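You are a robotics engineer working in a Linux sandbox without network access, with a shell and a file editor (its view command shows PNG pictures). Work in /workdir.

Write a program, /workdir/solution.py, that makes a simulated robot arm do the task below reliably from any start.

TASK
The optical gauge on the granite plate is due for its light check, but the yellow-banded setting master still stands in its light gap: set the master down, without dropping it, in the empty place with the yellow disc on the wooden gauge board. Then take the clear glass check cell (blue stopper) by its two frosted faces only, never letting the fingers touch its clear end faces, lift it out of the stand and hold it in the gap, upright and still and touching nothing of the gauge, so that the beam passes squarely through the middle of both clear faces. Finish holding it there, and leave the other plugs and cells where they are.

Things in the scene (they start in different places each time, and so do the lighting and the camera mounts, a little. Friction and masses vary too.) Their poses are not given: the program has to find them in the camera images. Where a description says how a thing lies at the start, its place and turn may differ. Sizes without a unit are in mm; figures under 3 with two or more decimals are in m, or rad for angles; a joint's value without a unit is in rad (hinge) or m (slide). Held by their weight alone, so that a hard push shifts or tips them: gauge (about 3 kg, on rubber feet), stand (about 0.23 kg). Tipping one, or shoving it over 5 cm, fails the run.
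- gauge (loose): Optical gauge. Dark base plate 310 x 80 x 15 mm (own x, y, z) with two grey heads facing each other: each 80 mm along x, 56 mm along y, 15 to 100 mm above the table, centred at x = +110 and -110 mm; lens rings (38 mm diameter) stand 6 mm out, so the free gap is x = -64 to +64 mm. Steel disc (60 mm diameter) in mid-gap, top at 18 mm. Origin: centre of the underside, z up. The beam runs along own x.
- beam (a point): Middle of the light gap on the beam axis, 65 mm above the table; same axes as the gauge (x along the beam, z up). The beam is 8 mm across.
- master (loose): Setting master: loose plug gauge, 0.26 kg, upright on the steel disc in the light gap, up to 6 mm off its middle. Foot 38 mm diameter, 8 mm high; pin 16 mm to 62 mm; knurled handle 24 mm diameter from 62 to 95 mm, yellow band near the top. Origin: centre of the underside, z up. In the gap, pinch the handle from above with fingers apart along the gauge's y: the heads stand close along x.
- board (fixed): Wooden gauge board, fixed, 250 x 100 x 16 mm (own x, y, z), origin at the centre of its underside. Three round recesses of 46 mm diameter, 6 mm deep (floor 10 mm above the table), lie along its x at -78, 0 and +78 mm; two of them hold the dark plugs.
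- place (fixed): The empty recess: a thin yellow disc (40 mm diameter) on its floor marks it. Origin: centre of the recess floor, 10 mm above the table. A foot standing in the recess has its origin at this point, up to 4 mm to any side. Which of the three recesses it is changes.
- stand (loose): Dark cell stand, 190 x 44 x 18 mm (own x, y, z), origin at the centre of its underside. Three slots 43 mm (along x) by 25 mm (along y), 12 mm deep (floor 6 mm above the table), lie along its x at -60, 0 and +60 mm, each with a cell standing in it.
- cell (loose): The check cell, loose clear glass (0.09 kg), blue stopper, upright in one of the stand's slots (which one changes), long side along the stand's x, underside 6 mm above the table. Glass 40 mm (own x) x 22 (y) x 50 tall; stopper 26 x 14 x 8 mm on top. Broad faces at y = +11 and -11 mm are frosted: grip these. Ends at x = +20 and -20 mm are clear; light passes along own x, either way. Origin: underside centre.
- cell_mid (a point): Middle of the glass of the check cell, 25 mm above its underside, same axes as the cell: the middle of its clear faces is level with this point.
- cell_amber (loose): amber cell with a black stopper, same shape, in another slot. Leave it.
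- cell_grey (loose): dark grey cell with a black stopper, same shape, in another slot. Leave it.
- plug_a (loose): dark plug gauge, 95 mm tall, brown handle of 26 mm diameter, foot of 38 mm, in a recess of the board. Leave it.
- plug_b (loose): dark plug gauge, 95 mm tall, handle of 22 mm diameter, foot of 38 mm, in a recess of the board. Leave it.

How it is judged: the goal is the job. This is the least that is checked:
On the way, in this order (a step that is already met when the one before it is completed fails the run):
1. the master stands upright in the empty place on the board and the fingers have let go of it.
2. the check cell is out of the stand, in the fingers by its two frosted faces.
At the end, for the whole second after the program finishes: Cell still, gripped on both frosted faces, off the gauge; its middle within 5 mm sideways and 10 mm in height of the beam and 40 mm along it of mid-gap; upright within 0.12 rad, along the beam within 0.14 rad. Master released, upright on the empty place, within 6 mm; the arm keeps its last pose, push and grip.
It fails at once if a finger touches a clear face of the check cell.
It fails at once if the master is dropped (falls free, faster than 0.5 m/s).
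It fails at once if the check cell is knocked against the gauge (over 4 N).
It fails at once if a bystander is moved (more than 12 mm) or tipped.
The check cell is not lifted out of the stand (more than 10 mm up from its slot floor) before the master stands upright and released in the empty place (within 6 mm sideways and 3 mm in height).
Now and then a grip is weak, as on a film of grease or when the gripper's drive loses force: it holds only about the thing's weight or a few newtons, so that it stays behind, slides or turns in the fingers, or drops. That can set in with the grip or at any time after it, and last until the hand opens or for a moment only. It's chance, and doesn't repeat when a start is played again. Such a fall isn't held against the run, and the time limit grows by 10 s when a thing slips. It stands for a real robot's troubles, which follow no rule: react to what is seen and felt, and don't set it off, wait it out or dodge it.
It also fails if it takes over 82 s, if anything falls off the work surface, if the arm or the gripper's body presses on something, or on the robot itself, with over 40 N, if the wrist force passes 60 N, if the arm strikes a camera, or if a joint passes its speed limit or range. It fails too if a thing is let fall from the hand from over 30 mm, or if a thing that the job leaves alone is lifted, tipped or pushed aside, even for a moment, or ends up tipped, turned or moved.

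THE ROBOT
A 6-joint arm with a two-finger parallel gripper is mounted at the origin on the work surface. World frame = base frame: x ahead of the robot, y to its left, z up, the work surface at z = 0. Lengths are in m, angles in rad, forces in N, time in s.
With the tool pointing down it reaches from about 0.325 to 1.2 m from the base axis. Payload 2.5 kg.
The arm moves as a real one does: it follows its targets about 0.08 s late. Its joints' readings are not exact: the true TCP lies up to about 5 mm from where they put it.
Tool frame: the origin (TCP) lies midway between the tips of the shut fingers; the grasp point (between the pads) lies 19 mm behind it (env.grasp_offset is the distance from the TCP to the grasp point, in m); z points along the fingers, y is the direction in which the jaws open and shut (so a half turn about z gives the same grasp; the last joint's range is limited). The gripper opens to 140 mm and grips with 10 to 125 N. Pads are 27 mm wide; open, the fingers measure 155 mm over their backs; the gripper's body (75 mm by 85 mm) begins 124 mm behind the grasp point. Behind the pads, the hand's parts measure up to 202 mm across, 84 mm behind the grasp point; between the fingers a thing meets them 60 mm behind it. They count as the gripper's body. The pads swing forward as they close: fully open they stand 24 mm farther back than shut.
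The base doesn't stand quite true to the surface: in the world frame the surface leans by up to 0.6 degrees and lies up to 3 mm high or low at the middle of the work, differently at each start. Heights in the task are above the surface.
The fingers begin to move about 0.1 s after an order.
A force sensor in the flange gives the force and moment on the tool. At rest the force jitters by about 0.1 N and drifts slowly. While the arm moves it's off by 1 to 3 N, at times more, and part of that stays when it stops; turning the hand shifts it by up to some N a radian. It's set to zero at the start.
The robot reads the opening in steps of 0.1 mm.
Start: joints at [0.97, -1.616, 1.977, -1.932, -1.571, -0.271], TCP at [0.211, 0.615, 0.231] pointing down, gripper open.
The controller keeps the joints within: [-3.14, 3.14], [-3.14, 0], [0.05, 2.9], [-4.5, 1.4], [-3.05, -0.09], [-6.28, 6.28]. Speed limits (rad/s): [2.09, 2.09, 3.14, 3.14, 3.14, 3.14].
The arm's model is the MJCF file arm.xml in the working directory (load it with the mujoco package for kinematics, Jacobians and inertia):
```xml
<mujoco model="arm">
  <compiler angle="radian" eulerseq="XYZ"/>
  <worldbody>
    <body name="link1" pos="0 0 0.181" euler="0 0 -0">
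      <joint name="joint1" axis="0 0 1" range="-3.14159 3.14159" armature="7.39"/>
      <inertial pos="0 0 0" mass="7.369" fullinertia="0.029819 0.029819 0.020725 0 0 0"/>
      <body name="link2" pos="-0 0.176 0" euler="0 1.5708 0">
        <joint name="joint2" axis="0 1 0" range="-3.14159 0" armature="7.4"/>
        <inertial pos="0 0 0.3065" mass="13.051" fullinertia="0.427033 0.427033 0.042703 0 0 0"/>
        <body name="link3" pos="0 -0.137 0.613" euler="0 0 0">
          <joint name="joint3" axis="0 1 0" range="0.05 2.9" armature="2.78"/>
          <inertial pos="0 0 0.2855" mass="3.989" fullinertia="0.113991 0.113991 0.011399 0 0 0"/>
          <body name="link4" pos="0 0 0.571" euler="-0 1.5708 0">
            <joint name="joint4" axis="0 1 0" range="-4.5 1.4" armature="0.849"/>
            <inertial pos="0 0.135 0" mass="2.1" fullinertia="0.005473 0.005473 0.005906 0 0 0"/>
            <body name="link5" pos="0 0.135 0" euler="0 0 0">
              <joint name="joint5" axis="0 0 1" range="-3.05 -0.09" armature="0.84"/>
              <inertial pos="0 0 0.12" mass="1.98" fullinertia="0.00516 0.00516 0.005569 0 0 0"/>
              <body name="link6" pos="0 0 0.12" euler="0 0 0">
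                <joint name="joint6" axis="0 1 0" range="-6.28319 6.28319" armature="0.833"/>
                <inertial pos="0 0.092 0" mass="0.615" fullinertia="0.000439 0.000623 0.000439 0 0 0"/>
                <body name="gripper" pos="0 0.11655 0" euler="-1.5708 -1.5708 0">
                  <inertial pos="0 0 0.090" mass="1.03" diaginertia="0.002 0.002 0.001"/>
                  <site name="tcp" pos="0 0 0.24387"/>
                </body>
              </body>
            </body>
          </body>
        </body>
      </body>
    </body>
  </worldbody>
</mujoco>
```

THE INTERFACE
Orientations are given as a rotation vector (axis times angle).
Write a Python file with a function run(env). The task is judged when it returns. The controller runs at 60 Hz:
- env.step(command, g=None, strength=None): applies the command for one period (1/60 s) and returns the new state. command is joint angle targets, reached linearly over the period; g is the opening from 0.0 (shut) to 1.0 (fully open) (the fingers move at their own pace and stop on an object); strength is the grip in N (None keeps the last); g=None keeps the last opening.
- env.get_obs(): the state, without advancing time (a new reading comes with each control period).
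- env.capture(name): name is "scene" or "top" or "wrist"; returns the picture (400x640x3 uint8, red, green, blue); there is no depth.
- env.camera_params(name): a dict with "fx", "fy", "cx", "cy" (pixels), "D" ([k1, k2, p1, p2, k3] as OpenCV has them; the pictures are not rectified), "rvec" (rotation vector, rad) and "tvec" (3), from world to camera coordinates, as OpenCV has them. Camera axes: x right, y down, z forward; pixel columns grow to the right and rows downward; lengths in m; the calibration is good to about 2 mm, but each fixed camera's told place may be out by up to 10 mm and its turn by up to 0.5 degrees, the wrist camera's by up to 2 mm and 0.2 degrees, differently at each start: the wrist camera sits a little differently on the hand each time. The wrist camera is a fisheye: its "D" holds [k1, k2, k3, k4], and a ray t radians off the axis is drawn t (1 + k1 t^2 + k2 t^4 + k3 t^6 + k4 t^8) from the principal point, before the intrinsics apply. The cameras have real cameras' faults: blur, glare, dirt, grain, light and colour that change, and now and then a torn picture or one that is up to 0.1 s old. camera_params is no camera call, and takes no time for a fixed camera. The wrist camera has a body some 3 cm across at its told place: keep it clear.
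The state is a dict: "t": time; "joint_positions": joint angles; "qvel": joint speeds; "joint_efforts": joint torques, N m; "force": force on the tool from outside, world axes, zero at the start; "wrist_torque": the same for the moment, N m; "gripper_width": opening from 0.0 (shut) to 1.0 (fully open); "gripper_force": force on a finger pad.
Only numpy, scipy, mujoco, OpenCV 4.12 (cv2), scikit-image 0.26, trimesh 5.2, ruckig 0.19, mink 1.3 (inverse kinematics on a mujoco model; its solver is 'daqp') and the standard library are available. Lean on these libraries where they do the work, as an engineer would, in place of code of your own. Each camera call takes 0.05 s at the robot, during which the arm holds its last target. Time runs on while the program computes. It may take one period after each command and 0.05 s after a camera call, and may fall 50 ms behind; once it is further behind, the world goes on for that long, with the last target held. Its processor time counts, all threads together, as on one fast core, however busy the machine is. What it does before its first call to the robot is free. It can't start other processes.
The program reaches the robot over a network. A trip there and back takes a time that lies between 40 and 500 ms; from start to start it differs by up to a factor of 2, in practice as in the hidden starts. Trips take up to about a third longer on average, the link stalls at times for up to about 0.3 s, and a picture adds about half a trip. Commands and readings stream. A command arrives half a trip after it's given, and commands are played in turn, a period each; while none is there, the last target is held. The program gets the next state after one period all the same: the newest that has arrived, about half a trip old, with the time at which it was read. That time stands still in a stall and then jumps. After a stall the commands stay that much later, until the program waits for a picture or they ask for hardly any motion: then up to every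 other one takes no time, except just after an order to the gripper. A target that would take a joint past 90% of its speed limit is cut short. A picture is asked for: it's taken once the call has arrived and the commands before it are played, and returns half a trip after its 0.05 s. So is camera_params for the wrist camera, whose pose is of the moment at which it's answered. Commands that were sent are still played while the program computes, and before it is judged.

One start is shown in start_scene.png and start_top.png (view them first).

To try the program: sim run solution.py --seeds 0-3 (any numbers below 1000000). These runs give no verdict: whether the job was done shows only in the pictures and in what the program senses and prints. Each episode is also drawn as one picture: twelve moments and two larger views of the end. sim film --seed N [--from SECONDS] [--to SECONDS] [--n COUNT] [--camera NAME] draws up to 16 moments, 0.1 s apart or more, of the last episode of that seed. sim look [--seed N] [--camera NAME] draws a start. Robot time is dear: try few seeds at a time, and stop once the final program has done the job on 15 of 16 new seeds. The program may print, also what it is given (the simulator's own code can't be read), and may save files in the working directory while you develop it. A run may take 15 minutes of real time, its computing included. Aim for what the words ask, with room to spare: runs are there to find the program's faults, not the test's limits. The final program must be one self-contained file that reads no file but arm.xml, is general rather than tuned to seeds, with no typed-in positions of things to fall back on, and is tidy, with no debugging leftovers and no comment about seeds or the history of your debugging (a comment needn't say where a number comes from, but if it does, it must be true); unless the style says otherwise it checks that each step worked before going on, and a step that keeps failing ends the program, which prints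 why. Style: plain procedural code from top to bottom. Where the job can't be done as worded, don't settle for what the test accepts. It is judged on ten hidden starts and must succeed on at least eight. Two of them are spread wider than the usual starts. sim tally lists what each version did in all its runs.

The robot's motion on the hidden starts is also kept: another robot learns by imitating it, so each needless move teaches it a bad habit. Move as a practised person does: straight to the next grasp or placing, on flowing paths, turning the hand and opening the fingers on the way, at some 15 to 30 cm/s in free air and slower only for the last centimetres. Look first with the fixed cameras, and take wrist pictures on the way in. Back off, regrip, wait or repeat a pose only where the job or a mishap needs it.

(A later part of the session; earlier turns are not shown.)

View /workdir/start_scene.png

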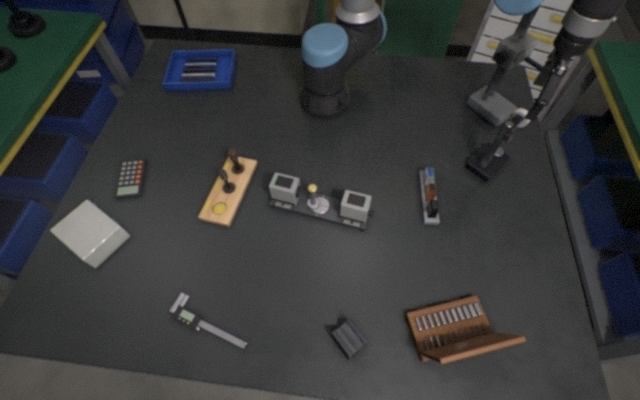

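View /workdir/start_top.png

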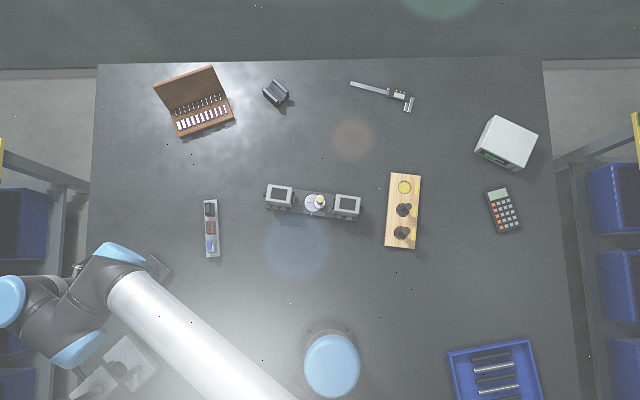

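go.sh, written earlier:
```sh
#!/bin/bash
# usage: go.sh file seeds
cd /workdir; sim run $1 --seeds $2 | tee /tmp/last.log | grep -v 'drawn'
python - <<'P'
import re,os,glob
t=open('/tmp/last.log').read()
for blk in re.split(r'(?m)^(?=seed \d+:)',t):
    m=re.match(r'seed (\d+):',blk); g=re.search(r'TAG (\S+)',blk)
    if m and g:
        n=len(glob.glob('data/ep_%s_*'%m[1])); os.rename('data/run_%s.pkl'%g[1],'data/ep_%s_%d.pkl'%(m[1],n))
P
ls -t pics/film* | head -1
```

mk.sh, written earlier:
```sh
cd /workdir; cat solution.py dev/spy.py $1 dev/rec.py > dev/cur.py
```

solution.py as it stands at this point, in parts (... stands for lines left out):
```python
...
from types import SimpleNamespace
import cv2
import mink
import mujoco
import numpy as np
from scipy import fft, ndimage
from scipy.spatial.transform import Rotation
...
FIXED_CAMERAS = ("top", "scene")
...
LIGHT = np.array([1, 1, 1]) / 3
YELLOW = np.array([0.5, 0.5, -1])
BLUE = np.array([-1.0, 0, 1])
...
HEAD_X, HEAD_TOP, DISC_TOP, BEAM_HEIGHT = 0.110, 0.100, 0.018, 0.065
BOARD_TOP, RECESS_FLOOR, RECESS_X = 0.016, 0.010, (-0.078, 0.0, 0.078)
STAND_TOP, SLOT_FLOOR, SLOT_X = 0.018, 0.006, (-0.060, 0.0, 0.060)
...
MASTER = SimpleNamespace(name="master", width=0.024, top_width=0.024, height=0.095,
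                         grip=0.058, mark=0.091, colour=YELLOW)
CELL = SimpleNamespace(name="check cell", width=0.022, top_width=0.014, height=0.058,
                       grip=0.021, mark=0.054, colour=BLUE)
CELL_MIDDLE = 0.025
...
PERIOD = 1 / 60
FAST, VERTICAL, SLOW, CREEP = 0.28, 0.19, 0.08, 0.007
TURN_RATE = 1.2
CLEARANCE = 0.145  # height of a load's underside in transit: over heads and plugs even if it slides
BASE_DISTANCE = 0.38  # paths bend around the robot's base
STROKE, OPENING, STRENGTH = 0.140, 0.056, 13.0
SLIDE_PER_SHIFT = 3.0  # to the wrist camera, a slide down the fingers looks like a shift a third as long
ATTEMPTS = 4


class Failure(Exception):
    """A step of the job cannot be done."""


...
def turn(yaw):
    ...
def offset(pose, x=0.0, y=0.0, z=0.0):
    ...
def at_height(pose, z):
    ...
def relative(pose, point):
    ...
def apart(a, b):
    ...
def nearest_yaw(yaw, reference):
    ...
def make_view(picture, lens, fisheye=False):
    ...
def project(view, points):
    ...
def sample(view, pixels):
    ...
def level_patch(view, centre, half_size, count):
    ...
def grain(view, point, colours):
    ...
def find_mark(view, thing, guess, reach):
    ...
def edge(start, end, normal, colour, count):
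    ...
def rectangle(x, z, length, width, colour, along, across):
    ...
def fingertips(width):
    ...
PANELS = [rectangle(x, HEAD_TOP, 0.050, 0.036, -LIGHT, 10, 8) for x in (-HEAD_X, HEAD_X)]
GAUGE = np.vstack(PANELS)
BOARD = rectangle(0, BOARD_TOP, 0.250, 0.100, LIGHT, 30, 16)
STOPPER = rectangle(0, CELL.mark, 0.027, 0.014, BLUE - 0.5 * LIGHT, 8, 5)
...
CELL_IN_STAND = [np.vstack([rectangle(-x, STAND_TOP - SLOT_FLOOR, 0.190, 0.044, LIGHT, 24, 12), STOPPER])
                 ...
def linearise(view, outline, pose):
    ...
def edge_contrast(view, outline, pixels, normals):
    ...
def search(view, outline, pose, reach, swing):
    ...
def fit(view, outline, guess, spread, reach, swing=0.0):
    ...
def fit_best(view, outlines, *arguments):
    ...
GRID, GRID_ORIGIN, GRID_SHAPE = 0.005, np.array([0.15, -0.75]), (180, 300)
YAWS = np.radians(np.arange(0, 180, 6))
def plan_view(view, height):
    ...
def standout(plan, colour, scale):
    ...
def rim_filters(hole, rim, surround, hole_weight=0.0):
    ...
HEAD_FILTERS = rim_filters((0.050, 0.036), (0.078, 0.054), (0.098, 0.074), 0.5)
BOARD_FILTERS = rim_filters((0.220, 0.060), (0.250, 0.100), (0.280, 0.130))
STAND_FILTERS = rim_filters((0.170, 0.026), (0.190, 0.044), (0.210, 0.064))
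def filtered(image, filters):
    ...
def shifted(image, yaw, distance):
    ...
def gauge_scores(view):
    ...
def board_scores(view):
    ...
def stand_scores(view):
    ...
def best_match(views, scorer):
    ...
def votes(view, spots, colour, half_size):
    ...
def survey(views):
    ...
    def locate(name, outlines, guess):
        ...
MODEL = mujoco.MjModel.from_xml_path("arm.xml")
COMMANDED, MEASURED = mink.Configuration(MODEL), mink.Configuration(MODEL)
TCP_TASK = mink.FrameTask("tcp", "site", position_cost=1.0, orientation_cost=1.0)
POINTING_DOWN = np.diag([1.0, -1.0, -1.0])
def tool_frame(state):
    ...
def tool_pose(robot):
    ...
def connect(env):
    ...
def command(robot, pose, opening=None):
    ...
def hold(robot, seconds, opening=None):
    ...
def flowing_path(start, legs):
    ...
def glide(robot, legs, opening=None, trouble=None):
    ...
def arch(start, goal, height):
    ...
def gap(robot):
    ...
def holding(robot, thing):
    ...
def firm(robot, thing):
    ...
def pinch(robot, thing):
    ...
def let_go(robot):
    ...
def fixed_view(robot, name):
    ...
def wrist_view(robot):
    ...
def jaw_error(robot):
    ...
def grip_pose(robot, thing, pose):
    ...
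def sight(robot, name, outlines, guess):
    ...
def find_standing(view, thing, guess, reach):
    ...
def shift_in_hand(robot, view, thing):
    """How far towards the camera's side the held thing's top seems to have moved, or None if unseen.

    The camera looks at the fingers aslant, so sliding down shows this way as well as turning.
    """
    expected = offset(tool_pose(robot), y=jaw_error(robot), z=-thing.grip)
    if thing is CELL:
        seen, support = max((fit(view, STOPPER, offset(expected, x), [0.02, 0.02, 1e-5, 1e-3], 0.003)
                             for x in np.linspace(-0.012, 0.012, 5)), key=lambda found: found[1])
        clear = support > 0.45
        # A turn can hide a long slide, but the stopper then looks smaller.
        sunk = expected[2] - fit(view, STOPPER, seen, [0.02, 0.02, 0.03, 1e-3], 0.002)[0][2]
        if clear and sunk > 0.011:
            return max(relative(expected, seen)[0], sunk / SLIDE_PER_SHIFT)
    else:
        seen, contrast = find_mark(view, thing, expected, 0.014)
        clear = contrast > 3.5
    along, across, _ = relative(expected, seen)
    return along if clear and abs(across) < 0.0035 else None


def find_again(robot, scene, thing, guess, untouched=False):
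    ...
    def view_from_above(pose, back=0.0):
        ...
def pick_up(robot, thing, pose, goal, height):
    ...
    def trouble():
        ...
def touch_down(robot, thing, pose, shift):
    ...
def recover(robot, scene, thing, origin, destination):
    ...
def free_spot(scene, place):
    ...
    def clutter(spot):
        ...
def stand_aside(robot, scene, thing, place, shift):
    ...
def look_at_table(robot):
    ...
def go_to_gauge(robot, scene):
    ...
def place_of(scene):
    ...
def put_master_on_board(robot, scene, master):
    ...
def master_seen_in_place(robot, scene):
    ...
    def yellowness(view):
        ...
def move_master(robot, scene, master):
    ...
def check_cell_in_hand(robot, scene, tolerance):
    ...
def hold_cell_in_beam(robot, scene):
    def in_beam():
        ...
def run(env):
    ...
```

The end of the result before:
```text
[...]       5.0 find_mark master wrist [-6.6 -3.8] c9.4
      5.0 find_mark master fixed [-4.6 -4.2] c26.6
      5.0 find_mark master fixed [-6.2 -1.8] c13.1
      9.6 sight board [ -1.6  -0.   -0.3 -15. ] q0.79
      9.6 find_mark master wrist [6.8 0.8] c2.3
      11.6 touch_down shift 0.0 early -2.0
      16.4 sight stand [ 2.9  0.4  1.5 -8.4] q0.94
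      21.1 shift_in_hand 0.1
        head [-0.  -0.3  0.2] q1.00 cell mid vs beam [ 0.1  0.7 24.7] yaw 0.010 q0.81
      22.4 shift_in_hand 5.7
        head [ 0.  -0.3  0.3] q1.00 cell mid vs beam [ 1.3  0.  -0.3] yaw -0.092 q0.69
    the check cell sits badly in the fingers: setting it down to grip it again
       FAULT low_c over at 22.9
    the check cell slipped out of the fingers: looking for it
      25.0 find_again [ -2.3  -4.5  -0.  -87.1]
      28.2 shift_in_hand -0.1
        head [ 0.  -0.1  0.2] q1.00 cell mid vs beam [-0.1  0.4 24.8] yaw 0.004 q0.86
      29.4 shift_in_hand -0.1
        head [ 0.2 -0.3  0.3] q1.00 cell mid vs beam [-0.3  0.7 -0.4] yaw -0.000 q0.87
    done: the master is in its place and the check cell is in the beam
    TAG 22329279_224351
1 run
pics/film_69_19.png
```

```bash
cd /workdir; md5sum solution.py; sim run solution.py --seeds 2000-2007 > /tmp/a.log; sim run solution.py --seeds 2008-2015 >> /tmp/a.log; grep -v -e drawn -e printed /tmp/a.log | sed 's/peaks.*limit)://'
python - <<'E'
import re,cv2,numpy as np
fs=re.findall(r'seed (\d+) drawn, picture: (\S+)',open('/tmp/a.log').read()); T=[]
for s,f in fs:
    im=cv2.imread(f); a=cv2.resize(im[820:980,245:345],None,fx=2,fy=2,interpolation=cv2.INTER_CUBIC); b=cv2.resize(im[800:1020,720:1070],(509,320),interpolation=cv2.INTER_CUBIC)
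    t=np.hstack([a,b]); cv2.putText(t,s,(4,16),0,.6,(0,255,255),2); T.append(t)
for k in (0,1): cv2.imwrite('pics/end%d.png'%k,np.vstack([np.hstack(T[i:i+2]) for i in range(8*k,8*k+8,2)]))
E
```

View /workdir/pics/end0.png

View /workdir/pics/end1.png

```text
596be63abea9a2d0676e50fd5890cfc7  solution.py
seed 2000: ran (29.85 s, 0.25 s of it while the program computed)
   {'wrist_N': 12.74, 'joint_speed': 0.25}
    the master slipped out of the fingers: looking for it
    the master slipped out of the fingers: looking for it
    done: the master is in its place and the check cell is in the beam
seed 2001: ran (22.38 s, 0.24 s of it while the program computed)
   {'wrist_N': 13.29, 'joint_speed': 0.29}
    done: the master is in its place and the check cell is in the beam
seed 2002: ran (22.02 s, 0.23 s of it while the program computed)
   {'wrist_N': 11.18, 'joint_speed': 0.54}
    done: the master is in its place and the check cell is in the beam
seed 2003: ran (22.68 s, 0.28 s of it while the program computed)
   {'wrist_N': 17.65, 'joint_speed': 0.31}
    done: the master is in its place and the check cell is in the beam
seed 2004: ran (22.09 s, 0.26 s of it while the program computed)
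   {'wrist_N': 11.69, 'joint_speed': 0.42}
    done: the master is in its place and the check cell is in the beam
seed 2005: ran (45.01 s, 0.26 s of it while the program computed)
   {'wrist_N': 20.43, 'joint_speed': 0.29}
    the check cell sits badly in the fingers: setting it down to grip it again
    the check cell sits badly in the fingers: setting it down to grip it again
    done: the master is in its place and the check cell is in the beam
seed 2006: ran (21.54 s, 0.26 s of it while the program computed)
   {'wrist_N': 24.97, 'joint_speed': 0.55}
    done: the master is in its place and the check cell is in the beam
seed 2007: ran (22.37 s, 0.2 s of it while the program computed)
   {'wrist_N': 13.63, 'joint_speed': 0.31}
    done: the master is in its place and the check cell is in the beam
8 run
seed 2008: ran (29.1 s, 0.27 s of it while the program computed)
   {'wrist_N': 11.79, 'joint_speed': 0.43}
    the master slipped out of the fingers: looking for it
    the master slipped out of the fingers: looking for it
    done: the master is in its place and the check cell is in the beam
seed 2009: ran (21.72 s, 0.25 s of it while the program computed)
   {'wrist_N': 14.04, 'joint_speed': 0.54}
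    done: the master is in its place and the check cell is in the beam
seed 2010: ran (22.36 s, 0.27 s of it while the program computed)
   {'wrist_N': 12.97, 'joint_speed': 0.51}
    done: the master is in its place and the check cell is in the beam
seed 2011: ran (22.2 s, 0.23 s of it while the program computed)
   {'wrist_N': 17.23, 'joint_speed': 0.33}
    done: the master is in its place and the check cell is in the beam
seed 2012: ran (22.34 s, 0.33 s of it while the program computed)
   {'wrist_N': 14.57, 'joint_speed': 0.48}
    done: the master is in its place and the check cell is in the beam
seed 2013: ran (23.29 s, 0.33 s of it while the program computed)
   {'wrist_N': 22.71, 'joint_speed': 0.3}
    done: the master is in its place and the check cell is in the beam
seed 2014: ran (30.26 s, 0.25 s of it while the program computed)
   {'wrist_N': 16.37, 'joint_speed': 0.52}
    the master slipped out of the fingers: looking for it
    the master slipped out of the fingers: looking for it
    done: the master is in its place and the check cell is in the beam
seed 2015: ran (21.8 s, 0.22 s of it while the program computed)
   {'wrist_N': 23.47, 'joint_speed': 0.34}
    done: the master is in its place and the check cell is in the beam
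8 run
```

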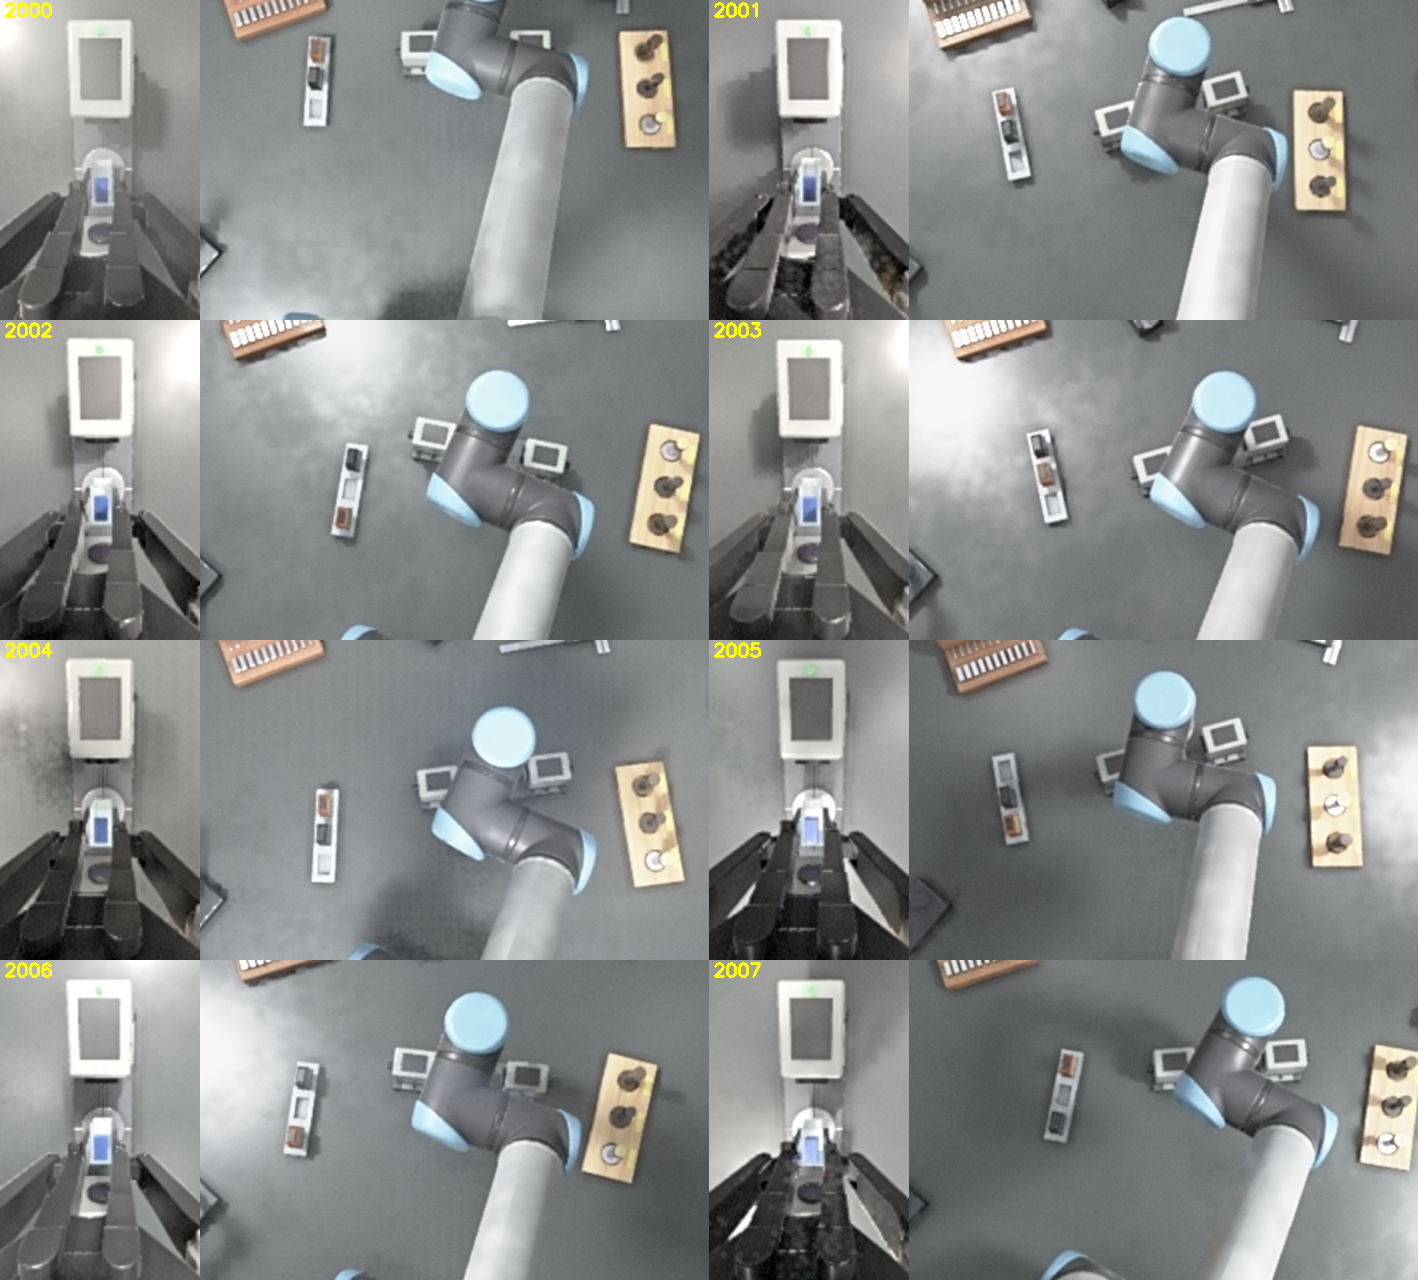

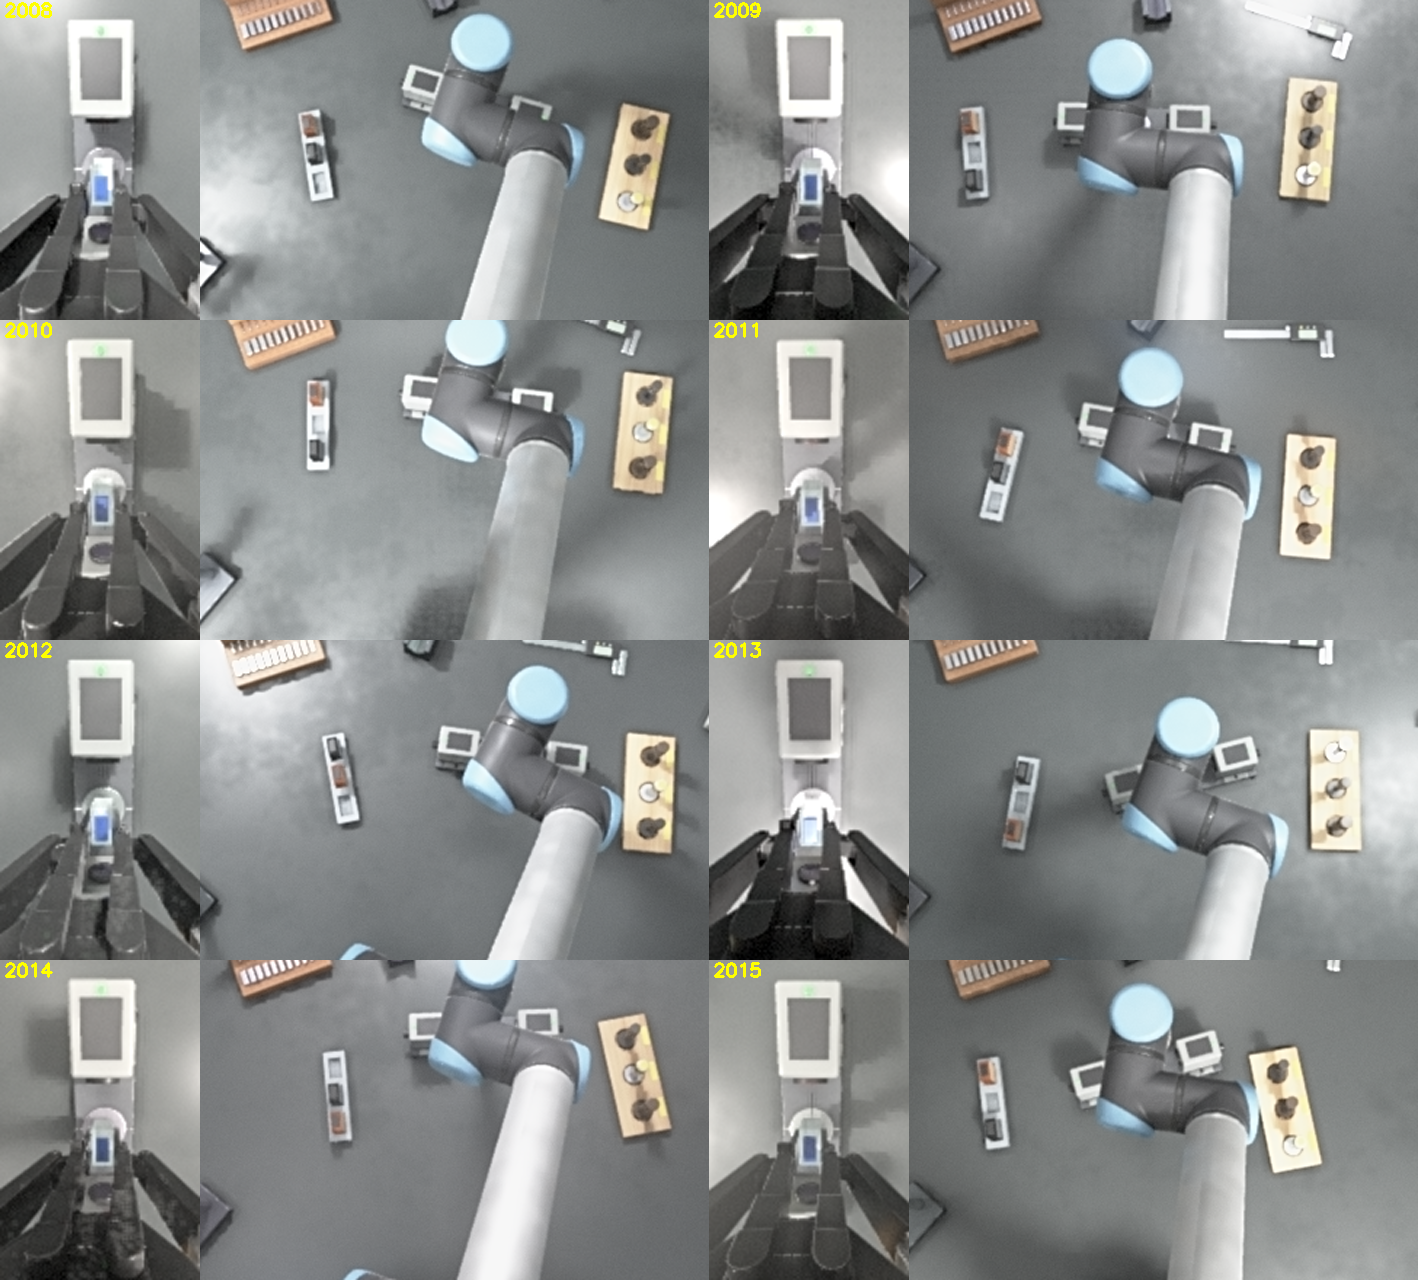

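```bash
cd /workdir; sim film --seed 2000 --from 5 --to 14 --n 16 --camera wrist; sim film --seed 2005 --from 16 --to 44 --n 16 --camera wrist; sim tally solution.py
```

```text
picture: /workdir/pics/part_2_2000.png
picture: /workdir/pics/part_3_2005.png
versions 1-6: 44 runs
version 7, dev/cur.py: 4 runs, on seeds 0,12-14; peak wrist force 24 N, highest fall 0 mm, largest shift of a thing to be left alone 0 mm
version 8, dev/cur.py: 1 runs, on seeds 15; peak wrist force 16 N, highest fall 0 mm, largest shift of a thing to be left alone 0 mm
version 9, dev/cur.py: 1 runs, on seeds 16; peak wrist force 55 N, highest fall 5 mm, largest shift of a thing to be left alone 0 mm
version 10, dev/cur.py: 1 runs, on seeds 17; peak wrist force 24 N, highest fall 4 mm, largest shift of a thing to be left alone 0 mm
version 11, dev/cur.py: 1 runs, on seeds 16; peak wrist force 19 N, highest fall 2 mm, largest shift of a thing to be left alone 0 mm
version 12, dev/cur.py: 1 runs, on seeds 17; peak wrist force 21 N, highest fall 30 mm, largest shift of a thing to be left alone 0 mm
version 13, dev/cur.py: 1 runs, on seeds 16; peak wrist force 19 N, highest fall 8 mm, largest shift of a thing to be left alone 0 mm
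version 14, dev/cur.py: 1 runs, on seeds 18; peak wrist force 5 N, highest fall 40 mm, largest shift of a thing to be left alone 0 mm
version 15, dev/cur.py: 12 runs, on seeds 100-111; peak wrist force 20 N, highest fall 0 mm, largest shift of a thing to be left alone 0 mm
version 16, dev/cur.py: 1 runs, on seeds 19; peak wrist force 43 N, highest fall 15 mm, largest shift of a thing to be left alone 0 mm
version 17, dev/cur.py: 1 runs, on seeds 19; peak wrist force 15 N, highest fall 15 mm, largest shift of a thing to be left alone 0 mm
version 18, solution.py as it stands: 16 runs, on seeds 2000-2015; peak wrist force 25 N, highest fall 0 mm, largest shift of a thing to be left alone 0 mm
```

View /workdir/pics/part_2_2000.png

```bash
cd /workdir; bash dev/mk.sh; dev/go.sh dev/cur.py 2000; dev/go.sh dev/cur.py 2005
```

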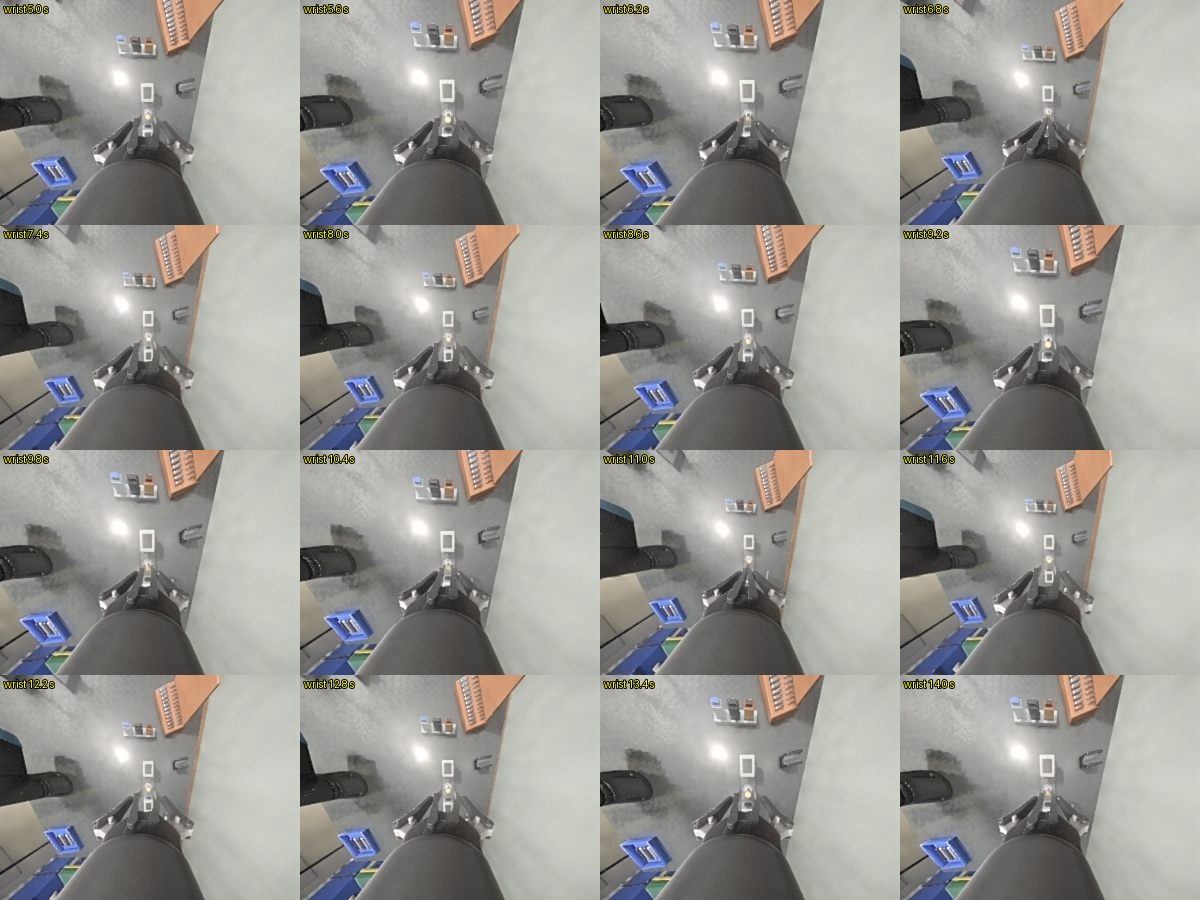

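```text
seed 2000: ran (22.02 s, 0.27 s of it while the program computed)
  peaks (forces smoothed over 0.04 s; joint_speed as a share of its limit): {'wrist_N': 11.21, 'joint_speed': 0.26}
  printed:
      4.4 sight gauge [-9.9 -2.6  0.7 -4. ] q0.95
      4.4 find_mark master wrist [ 0.9 -1.8] c16.6
      4.4 find_mark master fixed [ 0.9 -2.8] c28.1
      4.4 find_mark master fixed [ 0.9 -0.9] c9.7
      9.3 sight board [ 1.5  2.9  0.4 -3. ] q0.81
      9.3 find_mark master wrist [-1.  -0.5] c9.7
      10.4 touch_down shift -1.0 early 2.9
      14.8 sight stand [-0.5 -3.7 -1.  -7.8] q0.87
      19.5 shift_in_hand -1.2
        head [-0.3 -0.4  0. ] q1.00 cell mid vs beam [-1.   0.4 24.9] yaw -0.001 q1.00
      20.6 shift_in_hand -1.1
        head [-0.2 -0.3  0. ] q1.00 cell mid vs beam [-0.9  0.4 -0.1] yaw 0.002 q1.00
    done: the master is in its place and the check cell is in the beam
    TAG 21465544_224581
1 run
pics/film_86_2000.png
seed 2005: ran (34.7 s, 0.26 s of it while the program computed)
  peaks (forces smoothed over 0.04 s; joint_speed as a share of its limit): {'wrist_N': 20.43, 'joint_speed': 0.29}
  printed:
      4.0 sight gauge [-4.4 -6.4 -4.1 -5.6] q0.63
      4.0 find_mark master wrist [-12.5  -0.8] c8.8
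      4.0 find_mark master fixed [-11.8  -1.9] c21.5
      4.0 find_mark master fixed [-11.2   0.8] c12.7
      8.7 sight board [-1.3 -1.1 -0.9 -6.1] q0.80
      8.7 find_mark master wrist [-0.3  1.1] c5.1
      10.6 touch_down shift -0.3 early -2.5
      14.9 sight stand [ -0.9  -2.3   3.  -10.3] q1.00
      19.6 shift_in_hand 3.9
        head [-0.2 -0.3  0.1] q1.00 cell mid vs beam [ 0.1  0.7 24.7] yaw 0.023 q0.94
    the check cell sits badly in the fingers: setting it down to grip it again
      24.8 touch_down shift 3.9 early 1.4
      26.4 find_again [ -0.2  -0.2  -0.  -12.9]
    weak grip on the check cell: gripping again
      32.2 shift_in_hand -0.5
        head [-0.2 -0.3  0.2] q1.00 cell mid vs beam [-0.3  0.8 24.8] yaw 0.004 q0.94
      33.3 shift_in_hand -0.5
        head [-0.3 -0.4  0.3] q1.00 cell mid vs beam [-0.1  0.9 -0.3] yaw 0.004 q0.94
    done: the master is in its place and the check cell is in the beam
    TAG 63367587_224609
1 run
pics/film_87_2005.png
```

```bash
cd /workdir; sed -i 's/sunk > 0.011/sunk > 0.015/; s/^ATTEMPTS = 4/ATTEMPTS = 6/' solution.py; md5sum solution.py; sim run solution.py --seeds 3000-3007 > /tmp/a.log; sim run solution.py --seeds 3008-3015 >> /tmp/a.log; grep -v -e drawn -e printed /tmp/a.log | sed 's/peaks.*limit)://'; sim tally solution.py | tail -1
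python - <<'E'
import re,cv2,numpy as np
fs=re.findall(r'seed (\d+) drawn, picture: (\S+)',open('/tmp/a.log').read()); T=[]
for s,f in fs:
    im=cv2.imread(f); a=cv2.resize(im[820:980,245:345],None,fx=2,fy=2,interpolation=cv2.INTER_CUBIC); b=cv2.resize(im[800:1020,720:1070],(509,320),interpolation=cv2.INTER_CUBIC)
    t=np.hstack([a,b]); cv2.putText(t,s,(4,16),0,.6,(0,255,255),2); T.append(t)
for k in (0,1): cv2.imwrite('pics/end%d.png'%k,np.vstack([np.hstack(T[i:i+2]) for i in range(8*k,8*k+8,2)]))
E
```

View /workdir/pics/end0.png

View /workdir/pics/end1.png

```text
f69015361a27a3ba497c0ad18373d2a9  solution.py
seed 3000: ran (25.72 s, 0.23 s of it while the program computed)
   {'wrist_N': 15.1, 'joint_speed': 0.56}
    the master slipped out of the fingers: looking for it
    done: the master is in its place and the check cell is in the beam
seed 3001: ran (24.34 s, 0.24 s of it while the program computed)
   {'wrist_N': 20.14, 'joint_speed': 0.56}
    weak grip on the check cell: gripping again
    done: the master is in its place and the check cell is in the beam
seed 3002: ran (21.27 s, 0.23 s of it while the program computed)
   {'wrist_N': 12.89, 'joint_speed': 0.29}
    done: the master is in its place and the check cell is in the beam
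seed 3003: ran (20.83 s, 0.32 s of it while the program computed)
   {'wrist_N': 13.52, 'joint_speed': 0.53}
    done: the master is in its place and the check cell is in the beam
seed 3004: ran (21.65 s, 0.25 s of it while the program computed)
   {'wrist_N': 16.48, 'joint_speed': 0.49}
    done: the master is in its place and the check cell is in the beam
seed 3005: ran (21.44 s, 0.3 s of it while the program computed)
   {'wrist_N': 4.31, 'joint_speed': 0.27}
    done: the master is in its place and the check cell is in the beam
seed 3006: ran (21.77 s, 0.24 s of it while the program computed)
   {'wrist_N': 18.36, 'joint_speed': 0.47}
    done: the master is in its place and the check cell is in the beam
seed 3007: ran (21.32 s, 0.24 s of it while the program computed)
   {'wrist_N': 16.36, 'joint_speed': 0.3}
    done: the master is in its place and the check cell is in the beam
8 run
seed 3008: ran (22.7 s, 0.32 s of it while the program computed)
   {'wrist_N': 23.74, 'joint_speed': 0.53}
    done: the master is in its place and the check cell is in the beam
seed 3009: ran (25.39 s, 0.23 s of it while the program computed)
   {'wrist_N': 18.9, 'joint_speed': 0.44}
    the master slipped out of the fingers: looking for it
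    done: the master is in its place and the check cell is in the beam
seed 3010: ran (22.16 s, 0.26 s of it while the program computed)
   {'wrist_N': 14.99, 'joint_speed': 0.48}
    done: the master is in its place and the check cell is in the beam
seed 3011: ran (22.24 s, 0.24 s of it while the program computed)
   {'wrist_N': 7.95, 'joint_speed': 0.28}
    done: the master is in its place and the check cell is in the beam
seed 3012: ran (22.49 s, 0.24 s of it while the program computed)
   {'wrist_N': 14.83, 'joint_speed': 0.34}
    done: the master is in its place and the check cell is in the beam
seed 3013: ran (21.83 s, 0.27 s of it while the program computed)
   {'wrist_N': 16.04, 'joint_speed': 0.53}
    done: the master is in its place and the check cell is in the beam
seed 3014: ran (22.13 s, 0.22 s of it while the program computed)
   {'wrist_N': 22.18, 'joint_speed': 0.3}
    done: the master is in its place and the check cell is in the beam
seed 3015: ran (22.82 s, 0.29 s of it while the program computed)
   {'wrist_N': 18.89, 'joint_speed': 0.56}
    done: the master is in its place and the check cell is in the beam
8 run
version 20, solution.py as it stands: 16 runs, on seeds 3000-3015; peak wrist force 24 N, highest fall 0 mm, largest shift of a thing to be left alone 0 mm
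```

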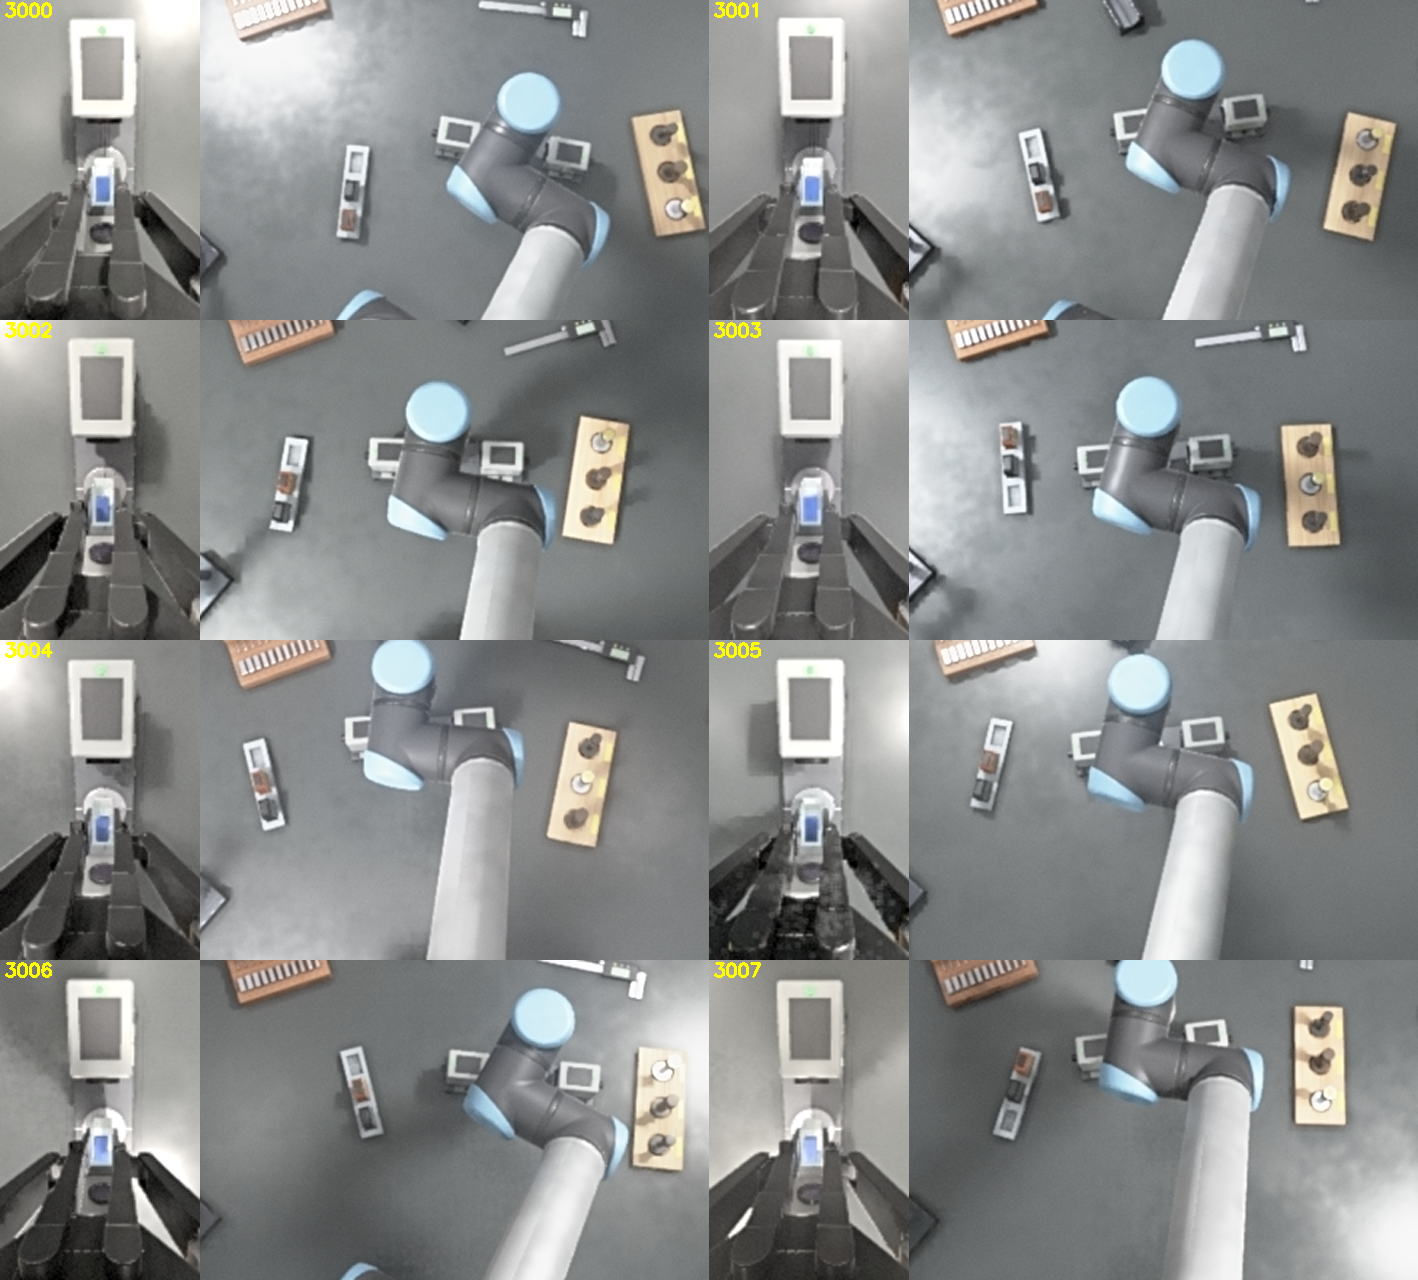

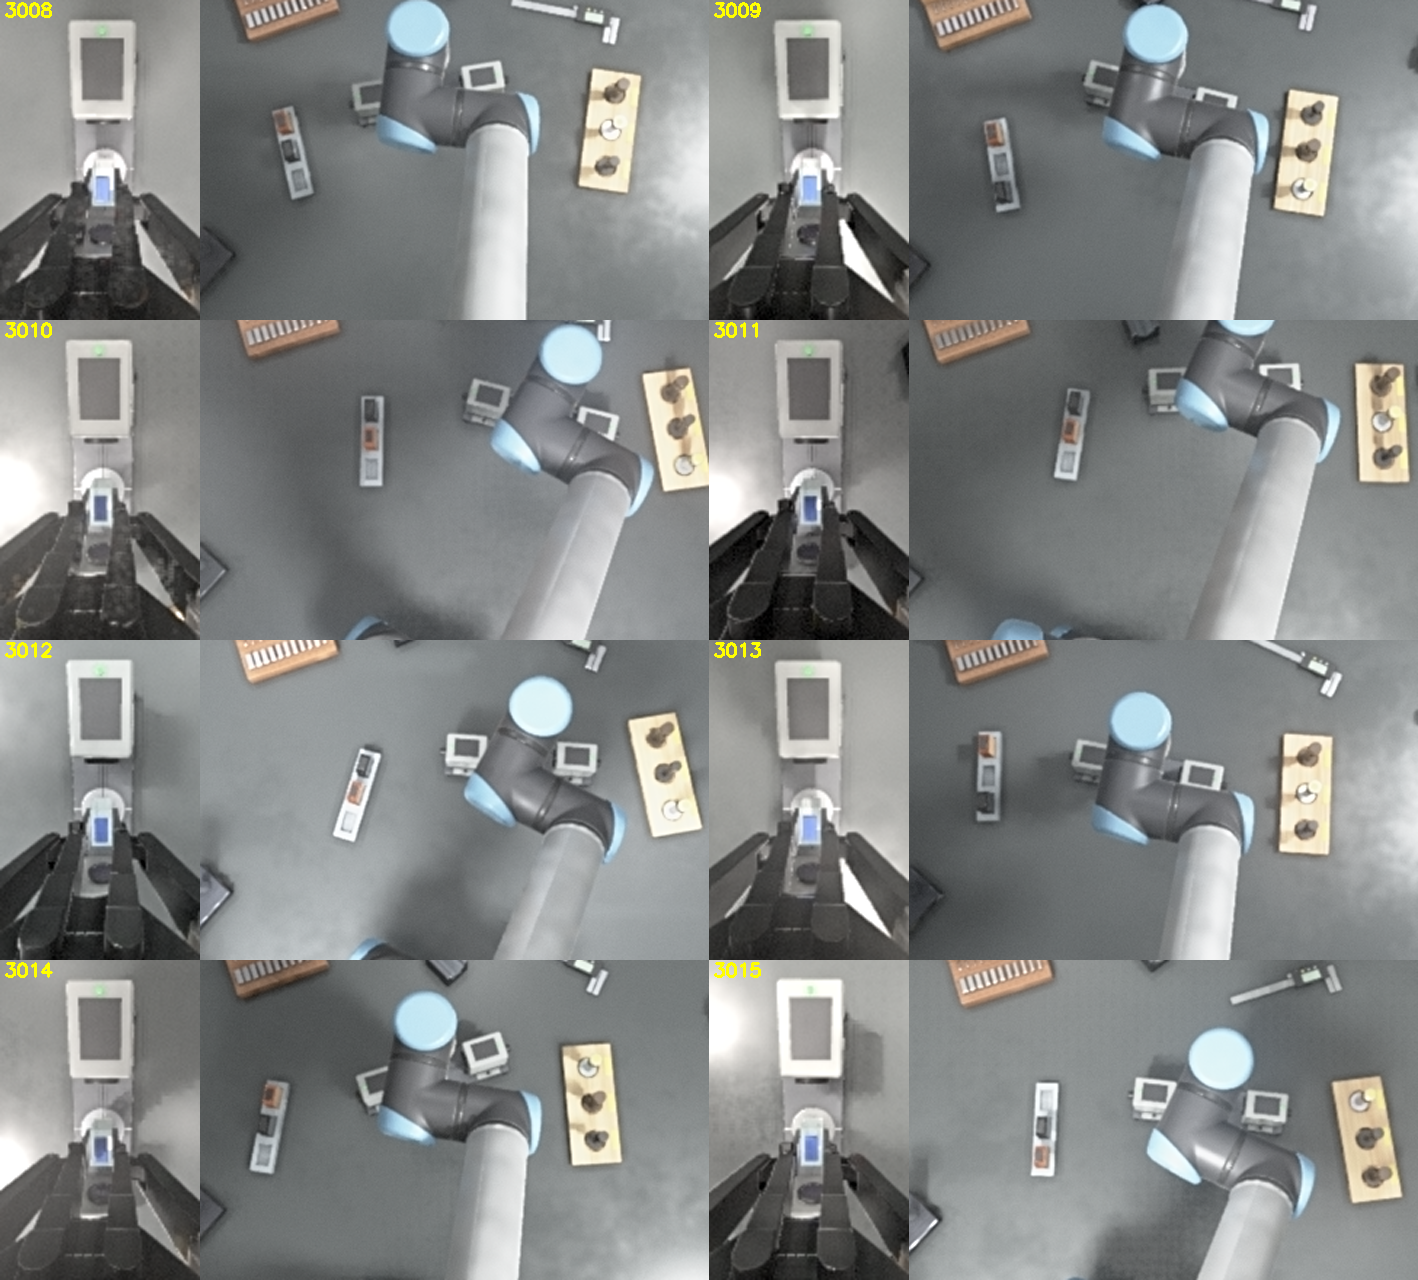

